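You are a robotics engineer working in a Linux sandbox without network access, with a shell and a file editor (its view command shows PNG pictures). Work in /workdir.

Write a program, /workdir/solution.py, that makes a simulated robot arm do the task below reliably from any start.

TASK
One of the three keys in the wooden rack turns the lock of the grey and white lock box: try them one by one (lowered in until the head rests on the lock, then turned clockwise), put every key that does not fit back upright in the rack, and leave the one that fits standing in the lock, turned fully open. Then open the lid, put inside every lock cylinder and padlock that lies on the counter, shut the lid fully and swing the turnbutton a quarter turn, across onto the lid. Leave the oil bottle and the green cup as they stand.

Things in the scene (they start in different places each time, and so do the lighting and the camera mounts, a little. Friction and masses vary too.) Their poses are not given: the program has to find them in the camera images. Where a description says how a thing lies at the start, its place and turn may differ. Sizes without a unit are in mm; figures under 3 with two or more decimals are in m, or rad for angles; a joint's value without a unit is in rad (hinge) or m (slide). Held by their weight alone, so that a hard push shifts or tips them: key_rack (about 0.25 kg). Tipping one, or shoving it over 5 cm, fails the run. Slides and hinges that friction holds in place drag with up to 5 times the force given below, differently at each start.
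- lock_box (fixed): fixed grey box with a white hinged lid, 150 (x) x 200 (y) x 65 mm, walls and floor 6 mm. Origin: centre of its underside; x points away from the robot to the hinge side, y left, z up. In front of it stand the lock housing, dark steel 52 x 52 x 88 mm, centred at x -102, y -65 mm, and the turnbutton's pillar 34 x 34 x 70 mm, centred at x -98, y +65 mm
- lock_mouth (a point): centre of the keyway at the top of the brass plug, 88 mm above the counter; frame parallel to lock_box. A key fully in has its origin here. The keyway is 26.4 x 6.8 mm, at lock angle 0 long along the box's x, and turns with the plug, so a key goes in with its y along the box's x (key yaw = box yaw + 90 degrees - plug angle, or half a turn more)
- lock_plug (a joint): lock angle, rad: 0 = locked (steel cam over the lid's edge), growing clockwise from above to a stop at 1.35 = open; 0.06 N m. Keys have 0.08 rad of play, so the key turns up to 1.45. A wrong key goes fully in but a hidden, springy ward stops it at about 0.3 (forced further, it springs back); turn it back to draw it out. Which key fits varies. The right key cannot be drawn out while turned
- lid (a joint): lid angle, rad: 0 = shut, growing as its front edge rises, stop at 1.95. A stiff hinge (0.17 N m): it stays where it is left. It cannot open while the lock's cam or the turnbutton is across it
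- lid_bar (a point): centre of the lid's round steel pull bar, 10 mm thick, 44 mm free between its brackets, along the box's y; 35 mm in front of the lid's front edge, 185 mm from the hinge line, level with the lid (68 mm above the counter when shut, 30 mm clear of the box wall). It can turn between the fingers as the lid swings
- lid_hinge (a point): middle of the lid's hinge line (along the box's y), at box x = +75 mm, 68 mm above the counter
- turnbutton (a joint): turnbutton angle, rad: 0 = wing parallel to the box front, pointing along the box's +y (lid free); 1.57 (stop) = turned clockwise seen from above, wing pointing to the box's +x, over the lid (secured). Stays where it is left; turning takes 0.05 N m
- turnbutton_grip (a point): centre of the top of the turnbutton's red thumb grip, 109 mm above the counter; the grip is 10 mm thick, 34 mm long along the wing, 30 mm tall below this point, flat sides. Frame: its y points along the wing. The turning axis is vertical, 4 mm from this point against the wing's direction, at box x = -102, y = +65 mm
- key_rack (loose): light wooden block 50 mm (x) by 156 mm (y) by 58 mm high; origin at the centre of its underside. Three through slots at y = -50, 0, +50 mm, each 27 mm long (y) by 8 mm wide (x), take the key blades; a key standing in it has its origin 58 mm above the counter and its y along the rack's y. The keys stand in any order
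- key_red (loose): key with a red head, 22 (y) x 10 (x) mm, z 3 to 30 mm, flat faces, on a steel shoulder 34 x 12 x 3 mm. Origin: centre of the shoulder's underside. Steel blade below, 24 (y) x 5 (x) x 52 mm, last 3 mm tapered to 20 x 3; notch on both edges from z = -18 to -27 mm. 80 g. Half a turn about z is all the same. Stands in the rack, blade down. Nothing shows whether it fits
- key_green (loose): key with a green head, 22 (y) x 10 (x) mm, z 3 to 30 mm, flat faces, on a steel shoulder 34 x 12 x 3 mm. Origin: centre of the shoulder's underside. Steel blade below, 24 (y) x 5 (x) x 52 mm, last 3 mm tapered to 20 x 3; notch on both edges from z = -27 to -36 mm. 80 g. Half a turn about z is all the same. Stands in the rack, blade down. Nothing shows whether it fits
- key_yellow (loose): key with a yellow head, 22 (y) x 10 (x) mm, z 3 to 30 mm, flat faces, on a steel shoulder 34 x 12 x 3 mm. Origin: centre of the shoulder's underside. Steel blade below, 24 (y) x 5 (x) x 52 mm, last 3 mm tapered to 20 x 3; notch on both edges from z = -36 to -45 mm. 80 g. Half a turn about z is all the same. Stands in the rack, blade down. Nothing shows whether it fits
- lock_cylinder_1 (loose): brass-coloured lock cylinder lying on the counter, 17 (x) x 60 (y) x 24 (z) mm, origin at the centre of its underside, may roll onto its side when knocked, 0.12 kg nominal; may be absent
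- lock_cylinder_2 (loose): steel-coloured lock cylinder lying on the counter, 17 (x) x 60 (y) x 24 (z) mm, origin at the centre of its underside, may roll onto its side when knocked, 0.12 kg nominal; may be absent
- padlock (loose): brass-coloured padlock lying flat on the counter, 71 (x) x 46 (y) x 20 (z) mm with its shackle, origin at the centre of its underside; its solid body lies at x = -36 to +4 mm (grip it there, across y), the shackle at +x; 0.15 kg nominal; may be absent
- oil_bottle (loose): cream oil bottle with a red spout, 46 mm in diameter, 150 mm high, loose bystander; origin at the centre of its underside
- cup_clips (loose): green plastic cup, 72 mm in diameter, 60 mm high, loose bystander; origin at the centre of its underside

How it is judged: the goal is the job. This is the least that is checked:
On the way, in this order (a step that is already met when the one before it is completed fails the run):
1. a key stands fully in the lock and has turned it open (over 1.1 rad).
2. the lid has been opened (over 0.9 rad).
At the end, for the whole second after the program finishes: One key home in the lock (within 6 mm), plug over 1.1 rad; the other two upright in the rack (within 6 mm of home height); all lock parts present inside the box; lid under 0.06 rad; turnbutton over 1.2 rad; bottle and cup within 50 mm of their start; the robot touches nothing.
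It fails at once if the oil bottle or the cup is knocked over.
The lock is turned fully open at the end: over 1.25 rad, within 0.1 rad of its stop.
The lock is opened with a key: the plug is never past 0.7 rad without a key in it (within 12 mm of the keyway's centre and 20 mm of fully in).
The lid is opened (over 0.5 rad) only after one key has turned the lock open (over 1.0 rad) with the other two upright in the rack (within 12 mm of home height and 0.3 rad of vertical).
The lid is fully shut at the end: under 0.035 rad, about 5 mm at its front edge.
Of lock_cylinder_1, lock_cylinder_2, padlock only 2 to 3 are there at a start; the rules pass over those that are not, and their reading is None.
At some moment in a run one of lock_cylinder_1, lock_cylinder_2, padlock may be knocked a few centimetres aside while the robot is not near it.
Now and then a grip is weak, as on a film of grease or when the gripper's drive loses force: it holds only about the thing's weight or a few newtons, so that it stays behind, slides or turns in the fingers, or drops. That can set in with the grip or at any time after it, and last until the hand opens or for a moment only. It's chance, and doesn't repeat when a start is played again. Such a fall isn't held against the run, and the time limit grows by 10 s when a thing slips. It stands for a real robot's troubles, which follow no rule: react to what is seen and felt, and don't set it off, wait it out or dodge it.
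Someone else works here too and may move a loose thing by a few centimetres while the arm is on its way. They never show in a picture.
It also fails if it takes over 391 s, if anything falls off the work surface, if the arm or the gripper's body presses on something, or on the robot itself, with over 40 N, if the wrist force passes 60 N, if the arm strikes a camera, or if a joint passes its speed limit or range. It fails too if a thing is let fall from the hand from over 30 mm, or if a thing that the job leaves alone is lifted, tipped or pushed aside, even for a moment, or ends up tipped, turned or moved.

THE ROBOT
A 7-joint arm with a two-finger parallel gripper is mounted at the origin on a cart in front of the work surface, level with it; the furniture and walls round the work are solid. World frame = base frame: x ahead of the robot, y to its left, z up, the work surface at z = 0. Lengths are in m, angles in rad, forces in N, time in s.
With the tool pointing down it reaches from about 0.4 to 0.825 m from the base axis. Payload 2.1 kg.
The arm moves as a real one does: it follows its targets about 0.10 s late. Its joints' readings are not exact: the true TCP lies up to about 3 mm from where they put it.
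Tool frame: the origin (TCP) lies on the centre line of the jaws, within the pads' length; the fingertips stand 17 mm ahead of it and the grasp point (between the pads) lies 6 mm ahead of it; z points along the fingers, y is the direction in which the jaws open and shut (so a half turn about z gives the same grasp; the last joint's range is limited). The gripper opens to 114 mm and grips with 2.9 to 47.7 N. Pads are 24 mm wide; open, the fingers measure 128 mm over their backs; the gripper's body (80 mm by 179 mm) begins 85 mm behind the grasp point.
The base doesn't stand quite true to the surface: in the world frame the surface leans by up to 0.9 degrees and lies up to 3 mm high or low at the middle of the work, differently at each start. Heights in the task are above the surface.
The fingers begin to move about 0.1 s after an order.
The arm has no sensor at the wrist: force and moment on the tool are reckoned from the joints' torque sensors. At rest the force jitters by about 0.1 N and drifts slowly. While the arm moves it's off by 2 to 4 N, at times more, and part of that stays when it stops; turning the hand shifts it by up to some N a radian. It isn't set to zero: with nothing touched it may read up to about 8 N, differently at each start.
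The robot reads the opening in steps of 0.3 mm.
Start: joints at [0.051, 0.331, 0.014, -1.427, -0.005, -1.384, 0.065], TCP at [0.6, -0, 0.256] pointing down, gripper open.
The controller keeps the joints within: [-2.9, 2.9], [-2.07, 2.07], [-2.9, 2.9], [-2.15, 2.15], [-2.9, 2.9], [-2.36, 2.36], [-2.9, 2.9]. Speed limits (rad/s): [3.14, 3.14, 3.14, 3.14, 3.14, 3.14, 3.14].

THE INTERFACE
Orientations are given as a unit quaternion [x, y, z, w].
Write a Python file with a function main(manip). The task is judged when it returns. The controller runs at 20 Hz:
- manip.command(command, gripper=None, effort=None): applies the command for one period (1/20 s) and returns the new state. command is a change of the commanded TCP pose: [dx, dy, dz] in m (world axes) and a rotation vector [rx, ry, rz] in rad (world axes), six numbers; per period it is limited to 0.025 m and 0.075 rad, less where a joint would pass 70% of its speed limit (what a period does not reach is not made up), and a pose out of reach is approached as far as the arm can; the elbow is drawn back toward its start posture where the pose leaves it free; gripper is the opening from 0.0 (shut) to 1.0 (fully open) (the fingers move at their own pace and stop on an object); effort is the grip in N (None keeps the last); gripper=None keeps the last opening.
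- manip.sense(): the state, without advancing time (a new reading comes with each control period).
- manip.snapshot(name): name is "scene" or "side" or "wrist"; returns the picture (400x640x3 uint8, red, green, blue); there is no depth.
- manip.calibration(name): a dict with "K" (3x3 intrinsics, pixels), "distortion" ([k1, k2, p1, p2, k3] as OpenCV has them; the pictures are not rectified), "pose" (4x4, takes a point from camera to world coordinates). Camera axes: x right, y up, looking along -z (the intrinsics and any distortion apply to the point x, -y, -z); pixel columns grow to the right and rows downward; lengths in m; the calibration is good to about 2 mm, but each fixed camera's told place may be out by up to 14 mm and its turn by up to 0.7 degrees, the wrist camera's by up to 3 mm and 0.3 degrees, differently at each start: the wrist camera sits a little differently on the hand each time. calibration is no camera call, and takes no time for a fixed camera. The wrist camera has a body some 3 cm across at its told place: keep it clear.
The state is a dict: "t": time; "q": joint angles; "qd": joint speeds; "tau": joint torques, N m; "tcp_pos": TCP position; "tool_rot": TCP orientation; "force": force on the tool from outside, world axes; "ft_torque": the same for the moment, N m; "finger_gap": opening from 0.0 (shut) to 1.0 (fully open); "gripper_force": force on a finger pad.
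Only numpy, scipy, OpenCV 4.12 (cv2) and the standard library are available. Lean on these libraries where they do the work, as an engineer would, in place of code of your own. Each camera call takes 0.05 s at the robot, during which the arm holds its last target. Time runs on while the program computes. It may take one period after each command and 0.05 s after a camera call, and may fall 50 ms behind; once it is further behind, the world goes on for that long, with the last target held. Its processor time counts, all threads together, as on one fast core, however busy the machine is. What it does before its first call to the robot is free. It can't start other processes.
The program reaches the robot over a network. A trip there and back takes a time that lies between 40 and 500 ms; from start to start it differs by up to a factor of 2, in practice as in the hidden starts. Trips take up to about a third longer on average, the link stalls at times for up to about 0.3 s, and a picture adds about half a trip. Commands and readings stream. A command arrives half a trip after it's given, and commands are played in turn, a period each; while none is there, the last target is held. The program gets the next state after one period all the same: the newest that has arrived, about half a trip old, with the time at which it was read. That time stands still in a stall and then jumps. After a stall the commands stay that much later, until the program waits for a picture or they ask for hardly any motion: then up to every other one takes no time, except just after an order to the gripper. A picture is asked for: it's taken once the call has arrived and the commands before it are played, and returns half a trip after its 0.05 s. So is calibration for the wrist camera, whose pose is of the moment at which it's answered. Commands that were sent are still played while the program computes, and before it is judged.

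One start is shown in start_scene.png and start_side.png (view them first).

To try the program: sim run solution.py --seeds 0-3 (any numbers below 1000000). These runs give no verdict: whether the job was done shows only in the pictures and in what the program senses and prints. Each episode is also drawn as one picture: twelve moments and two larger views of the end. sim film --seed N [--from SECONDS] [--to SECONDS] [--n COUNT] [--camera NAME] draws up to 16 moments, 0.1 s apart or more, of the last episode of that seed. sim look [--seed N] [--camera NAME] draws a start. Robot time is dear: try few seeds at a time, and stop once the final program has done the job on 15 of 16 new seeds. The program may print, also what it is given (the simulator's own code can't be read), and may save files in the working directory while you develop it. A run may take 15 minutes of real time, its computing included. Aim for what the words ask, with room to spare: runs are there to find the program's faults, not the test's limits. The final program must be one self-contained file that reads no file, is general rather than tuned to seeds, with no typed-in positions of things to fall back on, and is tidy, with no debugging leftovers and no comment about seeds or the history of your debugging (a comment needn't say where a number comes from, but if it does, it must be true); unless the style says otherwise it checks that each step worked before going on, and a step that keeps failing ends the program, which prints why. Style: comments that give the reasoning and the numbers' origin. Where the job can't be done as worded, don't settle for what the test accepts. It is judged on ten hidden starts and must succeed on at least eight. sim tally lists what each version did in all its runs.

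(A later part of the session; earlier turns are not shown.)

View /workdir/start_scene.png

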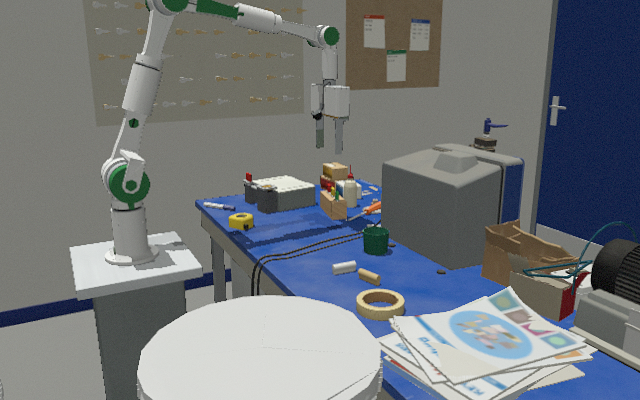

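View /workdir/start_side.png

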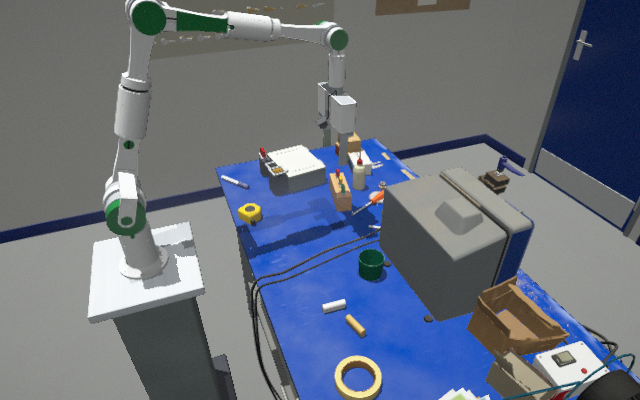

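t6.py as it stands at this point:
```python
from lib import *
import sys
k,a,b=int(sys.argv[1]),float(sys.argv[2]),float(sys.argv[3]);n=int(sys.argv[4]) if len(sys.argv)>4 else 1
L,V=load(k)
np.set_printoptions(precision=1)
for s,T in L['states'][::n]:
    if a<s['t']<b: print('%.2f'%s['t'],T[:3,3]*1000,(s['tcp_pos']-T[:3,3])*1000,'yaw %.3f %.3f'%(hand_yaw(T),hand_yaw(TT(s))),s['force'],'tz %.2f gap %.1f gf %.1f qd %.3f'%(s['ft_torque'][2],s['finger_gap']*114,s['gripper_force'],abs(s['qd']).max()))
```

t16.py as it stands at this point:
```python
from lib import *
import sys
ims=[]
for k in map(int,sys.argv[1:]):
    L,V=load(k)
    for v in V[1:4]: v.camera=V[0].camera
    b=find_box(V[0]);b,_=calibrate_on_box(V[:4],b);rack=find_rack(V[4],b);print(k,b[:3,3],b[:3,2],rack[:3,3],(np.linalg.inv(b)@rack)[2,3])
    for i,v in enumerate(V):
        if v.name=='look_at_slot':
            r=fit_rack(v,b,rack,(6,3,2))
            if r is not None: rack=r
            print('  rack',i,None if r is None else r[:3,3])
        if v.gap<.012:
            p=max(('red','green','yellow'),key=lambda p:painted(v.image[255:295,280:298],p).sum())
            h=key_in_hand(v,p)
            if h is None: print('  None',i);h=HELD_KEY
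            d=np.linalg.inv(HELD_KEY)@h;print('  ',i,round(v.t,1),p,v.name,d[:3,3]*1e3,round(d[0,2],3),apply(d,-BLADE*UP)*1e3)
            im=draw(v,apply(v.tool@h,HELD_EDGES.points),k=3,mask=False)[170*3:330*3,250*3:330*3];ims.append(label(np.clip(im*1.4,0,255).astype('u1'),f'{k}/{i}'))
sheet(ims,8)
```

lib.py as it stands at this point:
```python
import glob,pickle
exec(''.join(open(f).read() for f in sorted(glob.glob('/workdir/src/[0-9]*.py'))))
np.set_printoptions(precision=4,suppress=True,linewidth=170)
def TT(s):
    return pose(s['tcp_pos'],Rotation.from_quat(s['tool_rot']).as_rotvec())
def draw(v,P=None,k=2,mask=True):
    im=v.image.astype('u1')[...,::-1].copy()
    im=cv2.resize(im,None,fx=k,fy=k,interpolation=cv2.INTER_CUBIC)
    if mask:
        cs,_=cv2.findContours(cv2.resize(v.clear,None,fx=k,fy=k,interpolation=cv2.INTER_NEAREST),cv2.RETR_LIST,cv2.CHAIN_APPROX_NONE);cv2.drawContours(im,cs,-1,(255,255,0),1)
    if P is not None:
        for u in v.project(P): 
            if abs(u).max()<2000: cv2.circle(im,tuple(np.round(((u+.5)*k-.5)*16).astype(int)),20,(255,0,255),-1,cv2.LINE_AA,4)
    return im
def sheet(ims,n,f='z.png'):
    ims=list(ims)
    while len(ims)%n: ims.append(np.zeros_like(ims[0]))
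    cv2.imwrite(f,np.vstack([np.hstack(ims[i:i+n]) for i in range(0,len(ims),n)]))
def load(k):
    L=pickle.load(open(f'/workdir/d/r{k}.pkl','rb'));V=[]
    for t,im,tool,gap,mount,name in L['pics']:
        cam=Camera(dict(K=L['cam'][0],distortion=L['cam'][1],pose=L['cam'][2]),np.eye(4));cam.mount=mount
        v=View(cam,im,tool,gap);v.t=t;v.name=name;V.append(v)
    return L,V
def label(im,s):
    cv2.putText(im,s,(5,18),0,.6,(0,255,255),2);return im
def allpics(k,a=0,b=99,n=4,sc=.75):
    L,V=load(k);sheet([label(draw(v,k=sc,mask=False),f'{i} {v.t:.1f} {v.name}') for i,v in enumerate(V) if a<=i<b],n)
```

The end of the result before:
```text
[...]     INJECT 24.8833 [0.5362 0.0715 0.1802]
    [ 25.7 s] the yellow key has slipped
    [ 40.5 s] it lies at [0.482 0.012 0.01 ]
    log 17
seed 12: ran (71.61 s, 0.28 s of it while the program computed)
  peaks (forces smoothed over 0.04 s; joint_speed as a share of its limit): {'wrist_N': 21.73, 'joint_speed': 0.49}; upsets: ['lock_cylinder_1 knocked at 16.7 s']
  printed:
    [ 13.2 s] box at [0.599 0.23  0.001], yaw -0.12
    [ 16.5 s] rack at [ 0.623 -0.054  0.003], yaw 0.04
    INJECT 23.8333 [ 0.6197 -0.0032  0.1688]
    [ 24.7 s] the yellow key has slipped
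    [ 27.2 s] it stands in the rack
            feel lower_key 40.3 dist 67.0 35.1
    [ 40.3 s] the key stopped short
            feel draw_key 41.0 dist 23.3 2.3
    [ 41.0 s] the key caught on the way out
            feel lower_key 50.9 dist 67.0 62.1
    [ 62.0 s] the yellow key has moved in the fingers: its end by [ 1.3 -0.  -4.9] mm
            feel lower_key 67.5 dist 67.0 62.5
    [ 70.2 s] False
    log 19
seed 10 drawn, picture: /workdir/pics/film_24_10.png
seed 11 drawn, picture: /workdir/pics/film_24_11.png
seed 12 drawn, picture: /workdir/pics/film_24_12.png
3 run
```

```bash
cd /workdir; python3 t6.py 17 47 51 3; python3 t6.py 18 29 34 4; python3 t6.py 19 37.5 42 3;python3 t16.py 19; python3 -c "
from lib import *
allpics(17,5)"; sim film --seed 11 --from 44 --to 50 --n 6 --camera side
```

View /workdir/z.png

View /workdir/pics/film_24_11.png

```text
47.01 [ 470.2 -294.4  297.9] [-0.4 -5.5  2. ] yaw -0.029 -0.001 [-1.1 -0.6 -2.8] tz -0.01 gap 104.5 gf 0.0 qd 0.048
47.17 [ 470.7 -283.1  293.6] [ -1.  -14.5   5.3] yaw -0.089 -0.014 [-1.4 -0.4 -0.6] tz -0.01 gap 83.9 gf 0.0 qd 0.134
47.31 [ 471.5 -264.4  286.6] [ -2.4 -29.1  10.3] yaw -0.187 -0.045 [-3.5  0.7  0.1] tz 0.10 gap 64.6 gf 0.0 qd 0.438
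47.48 [ 472.7 -238.6  276.9] [ -2.8 -40.   14.4] yaw -0.322 -0.124 [-2.9 -0.7 -0.5] tz -0.01 gap 41.9 gf 0.0 qd 0.825
47.62 [ 474.1 -207.2  265.1] [ -3.4 -50.8  19.3] yaw -0.487 -0.224 [-3.3  0.6 -0.4] tz 0.04 gap 34.5 gf 0.0 qd 0.646
47.77 [ 475.7 -172.   251.9] [ -4.5 -65.4  23.7] yaw -0.671 -0.349 [-2.2  0.2  0.1] tz 0.03 gap 33.9 gf 0.0 qd 1.393
47.92 [ 477.4 -135.6  238.1] [ -3.5 -68.3  25.4] yaw -0.862 -0.513 [-2.7  0.1  0.9] tz -0.03 gap 33.9 gf 0.0 qd 1.648
48.08 [ 479.  -100.4  224.9] [ -3.  -67.   25.4] yaw -1.046 -0.695 [-2.9  0.7 -1.5] tz -0.03 gap 33.9 gf 0.0 qd 1.758
48.23 [480.4 -69.  213.1] [ -2.8 -62.2  23.6] yaw -1.211 -0.887 [-3.   2.3 -0.3] tz 0.00 gap 33.9 gf 0.0 qd 1.776
48.38 [481.6 -43.2 203.4] [ -2.3 -52.7  20.3] yaw -1.346 -1.072 [-1.9  1.6 -1.1] tz -0.03 gap 33.9 gf 0.0 qd 1.592
48.52 [482.4 -24.5 196.4] [ -1.9 -42.3  16.3] yaw -1.444 -1.226 [-3.9  1.5 -1. ] tz -0.12 gap 33.9 gf 0.0 qd 1.360
48.67 [482.9 -13.2 192.1] [ -1.3 -27.1  11.6] yaw -1.504 -1.363 [-3.3  2.8  0.5] tz -0.09 gap 33.9 gf 0.0 qd 1.047
48.79 [483.2  -8.4 190.3] [ -0.9 -17.5   8.9] yaw -1.529 -1.439 [-3.8  3.4  0.4] tz -0.12 gap 33.9 gf 0.0 qd 0.771
48.97 [483.2  -7.6 190. ] [-0.3 -4.9  4.4] yaw -1.533 -1.509 [-4.4  2.7 -0.3] tz -0.17 gap 33.9 gf 0.0 qd 0.361
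49.12 [483.2  -7.6 185.6] [-0.1 -0.5  6.6] yaw -1.533 -1.531 [-3.5  3.7  0.3] tz -0.12 gap 33.9 gf 0.0 qd 0.089
49.27 [483.2  -7.6 163.7] [ 0.   0.5 27.1] yaw -1.533 -1.534 [-3.4  3.3  0.2] tz -0.11 gap 33.9 gf 0.0 qd 0.020
49.42 [483.2  -7.6 125.8] [ 0.5  0.6 58.5] yaw -1.533 -1.533 [-3.1  5.3  0.7] tz -0.06 gap 33.9 gf 0.0 qd 0.216
49.56 [483.2  -7.6  85.3] [ 0.5  0.3 77.2] yaw -1.533 -1.533 [-3.7  4.2  1.2] tz -0.11 gap 33.9 gf 0.0 qd 0.472
49.73 [483.2  -7.6  57.1] [ 0.3  0.3 63.2] yaw -1.533 -1.533 [-5.2  4.9 -0.7] tz -0.18 gap 33.9 gf 0.0 qd 0.624
49.88 [483.2  -7.6  47.8] [-0.3  0.1 33.2] yaw -1.533 -1.534 [-4.7  4.1  0.3] tz -0.18 gap 33.9 gf 0.0 qd 0.516
29.12 [554.4 114.2 106.7] [-0.1  0.   2.2] yaw 1.709 1.709 [2.4 0.9 2.5] tz 0.36 gap 33.9 gf 0.0 qd 0.001
29.32 [554.3 114.3 102.7] [0.4 0.1 5.3] yaw 1.709 1.709 [2.1 0.7 3. ] tz 0.29 gap 33.9 gf 0.0 qd 0.029
29.52 [554.3 114.3  99.7] [0.2 0.1 4.9] yaw 1.709 1.709 [2.8 1.8 3.7] tz 0.51 gap 33.9 gf 0.0 qd 0.039
29.72 [554.2 114.3  95.7] [0.  0.  4.8] yaw 1.709 1.709 [ 2.1 -0.2  3.1] tz 0.18 gap 33.9 gf 0.0 qd 0.042
29.92 [554.2 114.3  91.7] [0.  0.  4.8] yaw 1.709 1.709 [2.  0.2 3.6] tz 0.19 gap 33.9 gf 0.0 qd 0.043
30.08 [554.1 114.4  87.7] [0.  0.  5.5] yaw 1.709 1.709 [2.7 0.8 3.1] tz 0.38 gap 33.9 gf 0.0 qd 0.041
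30.29 [554.  114.4  83.7] [0.  0.  5.5] yaw 1.709 1.709 [ 4.5 -0.3  3.8] tz 0.40 gap 33.9 gf 0.0 qd 0.041
30.52 [554.  114.4  82.7] [-0.  0.  2.] yaw 1.709 1.709 [3.7 1.4 4.9] tz 0.55 gap 33.9 gf 0.0 qd 0.042
30.68 [554.  114.4  82.7] [-0.1  0.1  0.2] yaw 1.709 1.709 [2.3 0.8 3.9] tz 0.34 gap 33.9 gf 0.0 qd 0.004
30.93 [554.  114.4  82.7] [-0.1  0.   0.2] yaw 1.709 1.709 [2.2 0.9 4.1] tz 0.34 gap 33.9 gf 0.0 qd 0.002
31.12 [554.  114.4  82.7] [-0.1  0.   0.2] yaw 1.709 1.709 [2.1 1.1 4.3] tz 0.36 gap 31.0 gf 0.0 qd 0.001
31.31 [554.  114.4  82.7] [-0.1  0.   0.2] yaw 1.709 1.708 [2.2 1.  3.8] tz 0.36 gap 9.8 gf 47.0 qd 0.011
31.52 [554.  114.4  82.7] [-0.1  0.   0.2] yaw 1.709 1.709 [2.4 0.8 3.6] tz 0.33 gap 10.1 gf 14.9 qd 0.002
31.68 [554.  114.4  83.6] [-0.1  0.  -0.7] yaw 1.709 1.709 [2.3 0.9 3.9] tz 0.36 gap 10.1 gf 2.0 qd 0.001
31.89 [554.2 114.3  91.7] [-0.2  0.1 -8.9] yaw 1.709 1.709 [2.9 0.9 3.9] tz 0.37 gap 10.1 gf 2.0 qd 0.001
32.12 [554.4 114.2 109.3] [ -2.3  -0.2 -23.8] yaw 1.709 1.713 [3.3 1.3 1. ] tz 0.45 gap 10.1 gf 2.0 qd 0.082
32.32 [554.7 114.1 132. ] [ -1.8   0.1 -31.2] yaw 1.709 1.710 [3.  0.7 1.9] tz 0.40 gap 10.1 gf 2.0 qd 0.202
32.52 [555.  113.9 153. ] [ -0.6   0.4 -29.2] yaw 1.709 1.709 [ 2.6 -0.6  2.8] tz 0.15 gap 0.6 gf 0.0 qd 0.210
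32.68 [555.2 113.8 166. ] [ -0.3   0.5 -23. ] yaw 1.709 1.709 [1.5 1.1 2.1] tz 0.29 gap 0.6 gf 0.0 qd 0.222
32.91 [555.2 113.8 169.7] [-0.1  0.5 -7.6] yaw 1.709 1.709 [2.1 0.7 2.4] tz 0.28 gap 0.6 gf 0.0 qd 0.091
33.12 [555.2 113.8 175.6] [-0.1 -0.3 -7.3] yaw 1.709 1.708 [ 2.8 -0.1  0.7] tz 0.26 gap 0.6 gf 0.0 qd 0.044
33.32 [555.2 113.8 190.9] [ -0.5  -0.2 -19.6] yaw 1.709 1.708 [1.5 0.4 1. ] tz 0.17 gap 0.6 gf 0.0 qd 0.100
33.51 [555.2 113.8 191.3] [ 0.2 -0.  -4.3] yaw 1.709 1.708 [ 3.4  0.6 -0.8] tz 0.41 gap 0.6 gf 0.0 qd 0.138
33.72 [555.2 113.8 191.3] [0.  0.  0.5] yaw 1.709 1.709 [5.1 0.3 0.2] tz 0.54 gap 5.2 gf 0.0 qd 0.002
33.91 [555.2 113.8 191.3] [0.  0.1 0.5] yaw 1.709 1.709 [ 5.3 -0.3  0.9] tz 0.44 gap 29.3 gf 0.0 qd 0.007
37.64 [487.3 178.7 174.1] [ 0.7 -4.3  8.6] yaw -0.117 -0.118 [ 0.8  2.4 -0.1] tz 0.05 gap 9.8 gf 46.9 qd 0.134
37.77 [487.3 178.7 174.1] [-0.  -1.1  1.6] yaw -0.117 -0.118 [ 0.6  1.6 -0.1] tz -0.01 gap 9.8 gf 46.9 qd 0.031
37.95 [487.3 178.7 174.1] [-0.2  0.4  0.5] yaw -0.117 -0.116 [ 1.1  1.5 -1.1] tz -0.06 gap 9.8 gf 46.9 qd 0.016
38.10 [487.3 178.7 174.1] [-0.2  0.5  0.2] yaw -0.117 -0.116 [ 1.   2.  -1.6] tz 0.01 gap 9.8 gf 46.9 qd 0.017
38.25 [487.4 178.7 172.1] [-0.2  0.2  2. ] yaw -0.117 -0.117 [ 0.8  1.7 -1.3] tz 0.03 gap 9.8 gf 46.9 qd 0.016
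38.34 [487.4 178.7 169.1] [-0.2  0.1  4.8] yaw -0.117 -0.117 [ 0.4  2.1 -1. ] tz 0.13 gap 9.8 gf 46.9 qd 0.016
38.55 [487.4 178.7 166.1] [-0.2 -0.   4.6] yaw -0.117 -0.117 [ 1.4  2.2 -1.6] tz -0.06 gap 9.8 gf 46.9 qd 0.023
38.70 [487.4 178.6 163.1] [-0.1 -0.   5.3] yaw -0.117 -0.117 [ 0.9  2.4 -0.8] tz 0.03 gap 9.8 gf 46.9 qd 0.042
38.85 [487.4 178.6 160.1] [-0.1 -0.1  5.3] yaw -0.117 -0.117 [0.4 1.6 1.2] tz 0.08 gap 9.8 gf 46.9 qd 0.044
38.98 [487.5 178.6 157.1] [-0.1 -0.1  5.6] yaw -0.117 -0.117 [0.4 1.8 1.7] tz 0.10 gap 9.8 gf 46.9 qd 0.044
39.15 [487.5 178.6 154.1] [-0.1 -0.1  5.3] yaw -0.117 -0.117 [1.2 3.6 1.3] tz 0.11 gap 9.8 gf 46.9 qd 0.044
39.30 [487.5 178.6 151.1] [-0.1 -0.1  5.3] yaw -0.117 -0.117 [1.2 2.5 1. ] tz 0.03 gap 9.8 gf 46.9 qd 0.043
39.45 [487.5 178.6 148.1] [-0.1 -0.   5.3] yaw -0.117 -0.117 [1.2 3.1 0.9] tz 0.09 gap 9.8 gf 46.9 qd 0.044
39.57 [487.5 178.6 145.1] [-0.5 -0.2  6.1] yaw -0.117 -0.117 [ 0.8  3.3 -0.5] tz 0.10 gap 9.8 gf 46.9 qd 0.051
39.75 [487.6 178.5 142.1] [-0.4 -0.1  5.2] yaw -0.117 -0.117 [ 0.9  3.7 -0.4] tz 0.13 gap 9.8 gf 46.9 qd 0.040
39.90 [487.6 178.5 139.1] [-0.4 -0.2  5.2] yaw -0.117 -0.117 [ 0.9  3.2 -1.3] tz 0.11 gap 9.8 gf 46.9 qd 0.044
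40.05 [487.6 178.5 136.1] [0.2 0.  5.3] yaw -0.117 -0.117 [-0.3  2.5 -0.7] tz 0.25 gap 9.8 gf 46.9 qd 0.084
40.20 [487.6 178.5 133.1] [0.3 0.1 6.4] yaw -0.117 -0.116 [-0.5  3.   5.9] tz 0.24 gap 9.8 gf 46.9 qd 0.022
40.34 [487.6 178.5 135.5] [0.3 0.1 3.5] yaw -0.117 -0.112 [-2.7  1.4 12.3] tz 0.28 gap 9.8 gf 46.9 qd 0.103
40.50 [487.6 178.5 141.8] [ 0.9  0.5 -3.3] yaw -0.117 -0.113 [-4.9  0.7 20.7] tz 0.13 gap 9.8 gf 46.9 qd 0.010
40.65 [487.5 178.6 144.8] [ 0.9  0.7 -5.7] yaw -0.117 -0.114 [-1.3  1.4  6.2] tz 0.33 gap 9.8 gf 46.9 qd 0.026
40.80 [487.5 178.6 147.8] [-1.  -0.6 -8.3] yaw -0.117 -0.119 [ 1.8  5.5 -2.4] tz 0.15 gap 9.8 gf 46.9 qd 0.160
40.92 [487.5 178.6 150.8] [-1.  -0.5 -9.1] yaw -0.117 -0.119 [ 0.8  6.4 -3.6] tz 0.58 gap 9.8 gf 46.9 qd 0.092
41.10 [487.4 178.6 140.9] [-0.9 -0.4  6.1] yaw -0.117 -0.118 [ 0.2  3.5 -3.3] tz 0.35 gap 9.8 gf 46.9 qd 0.053
41.24 [487.  178.6 139.3] [ 0.1 -0.3  9.1] yaw -0.117 -0.118 [ 0.2  2.7 -0.6] tz 0.16 gap 9.8 gf 46.9 qd 0.083
41.38 [487.  178.6 139.3] [ 0.1 -0.2  4. ] yaw -0.117 -0.117 [ 1.7  2.9 -0.6] tz -0.07 gap 9.8 gf 46.9 qd 0.075
41.55 [487.  178.6 139.3] [1.3 0.5 1.6] yaw -0.117 -0.117 [-1.2  3.3 -2.2] tz 0.47 gap 9.8 gf 46.9 qd 0.062
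41.69 [487.  178.6 139.3] [1.3 0.5 0.8] yaw -0.117 -0.117 [-0.8  3.4 -0.6] tz 0.43 gap 9.8 gf 46.9 qd 0.010
41.85 [487.  178.6 139.3] [0.8 0.3 0.5] yaw -0.117 -0.117 [-0.9  3.3  0.1] tz 0.46 gap 9.8 gf 46.9 qd 0.006
41.99 [487.  178.6 140.3] [ 0.6  0.2 -0.5] yaw -0.117 -0.117 [-0.3  3.4  0.1] tz 0.38 gap 9.8 gf 46.9 qd 0.005
19 [0.5993 0.2298 0.0007] [-0.007   0.0048  1.    ] [ 0.6231 -0.0539  0.0029] 0.0007146725088840332
  rack 5 [ 0.6225 -0.0538  0.0031]
  rack 6 [ 0.6207 -0.0538  0.0031]
  rack 7 [ 0.6207 -0.0538  0.0031]
   8 37.2 yellow put_in_lock [ 0.2418  0.     -3.9478] -0.006 [  0.5434  -0.     -55.9469]
   9 45.3 yellow put_in_lock [ 0.2397  0.     -3.9476] -0.006 [  0.5352   0.     -55.9467]
  rack 10 [ 0.6197 -0.0536  0.0026]
   10 62.0 yellow look_at_slot [ 0.4301  0.     -4.9397] -0.016 [  1.2511  -0.     -56.9332]
  rack 11 [ 0.6193 -0.0539  0.0031]
picture: /workdir/pics/part_0_11.png
```

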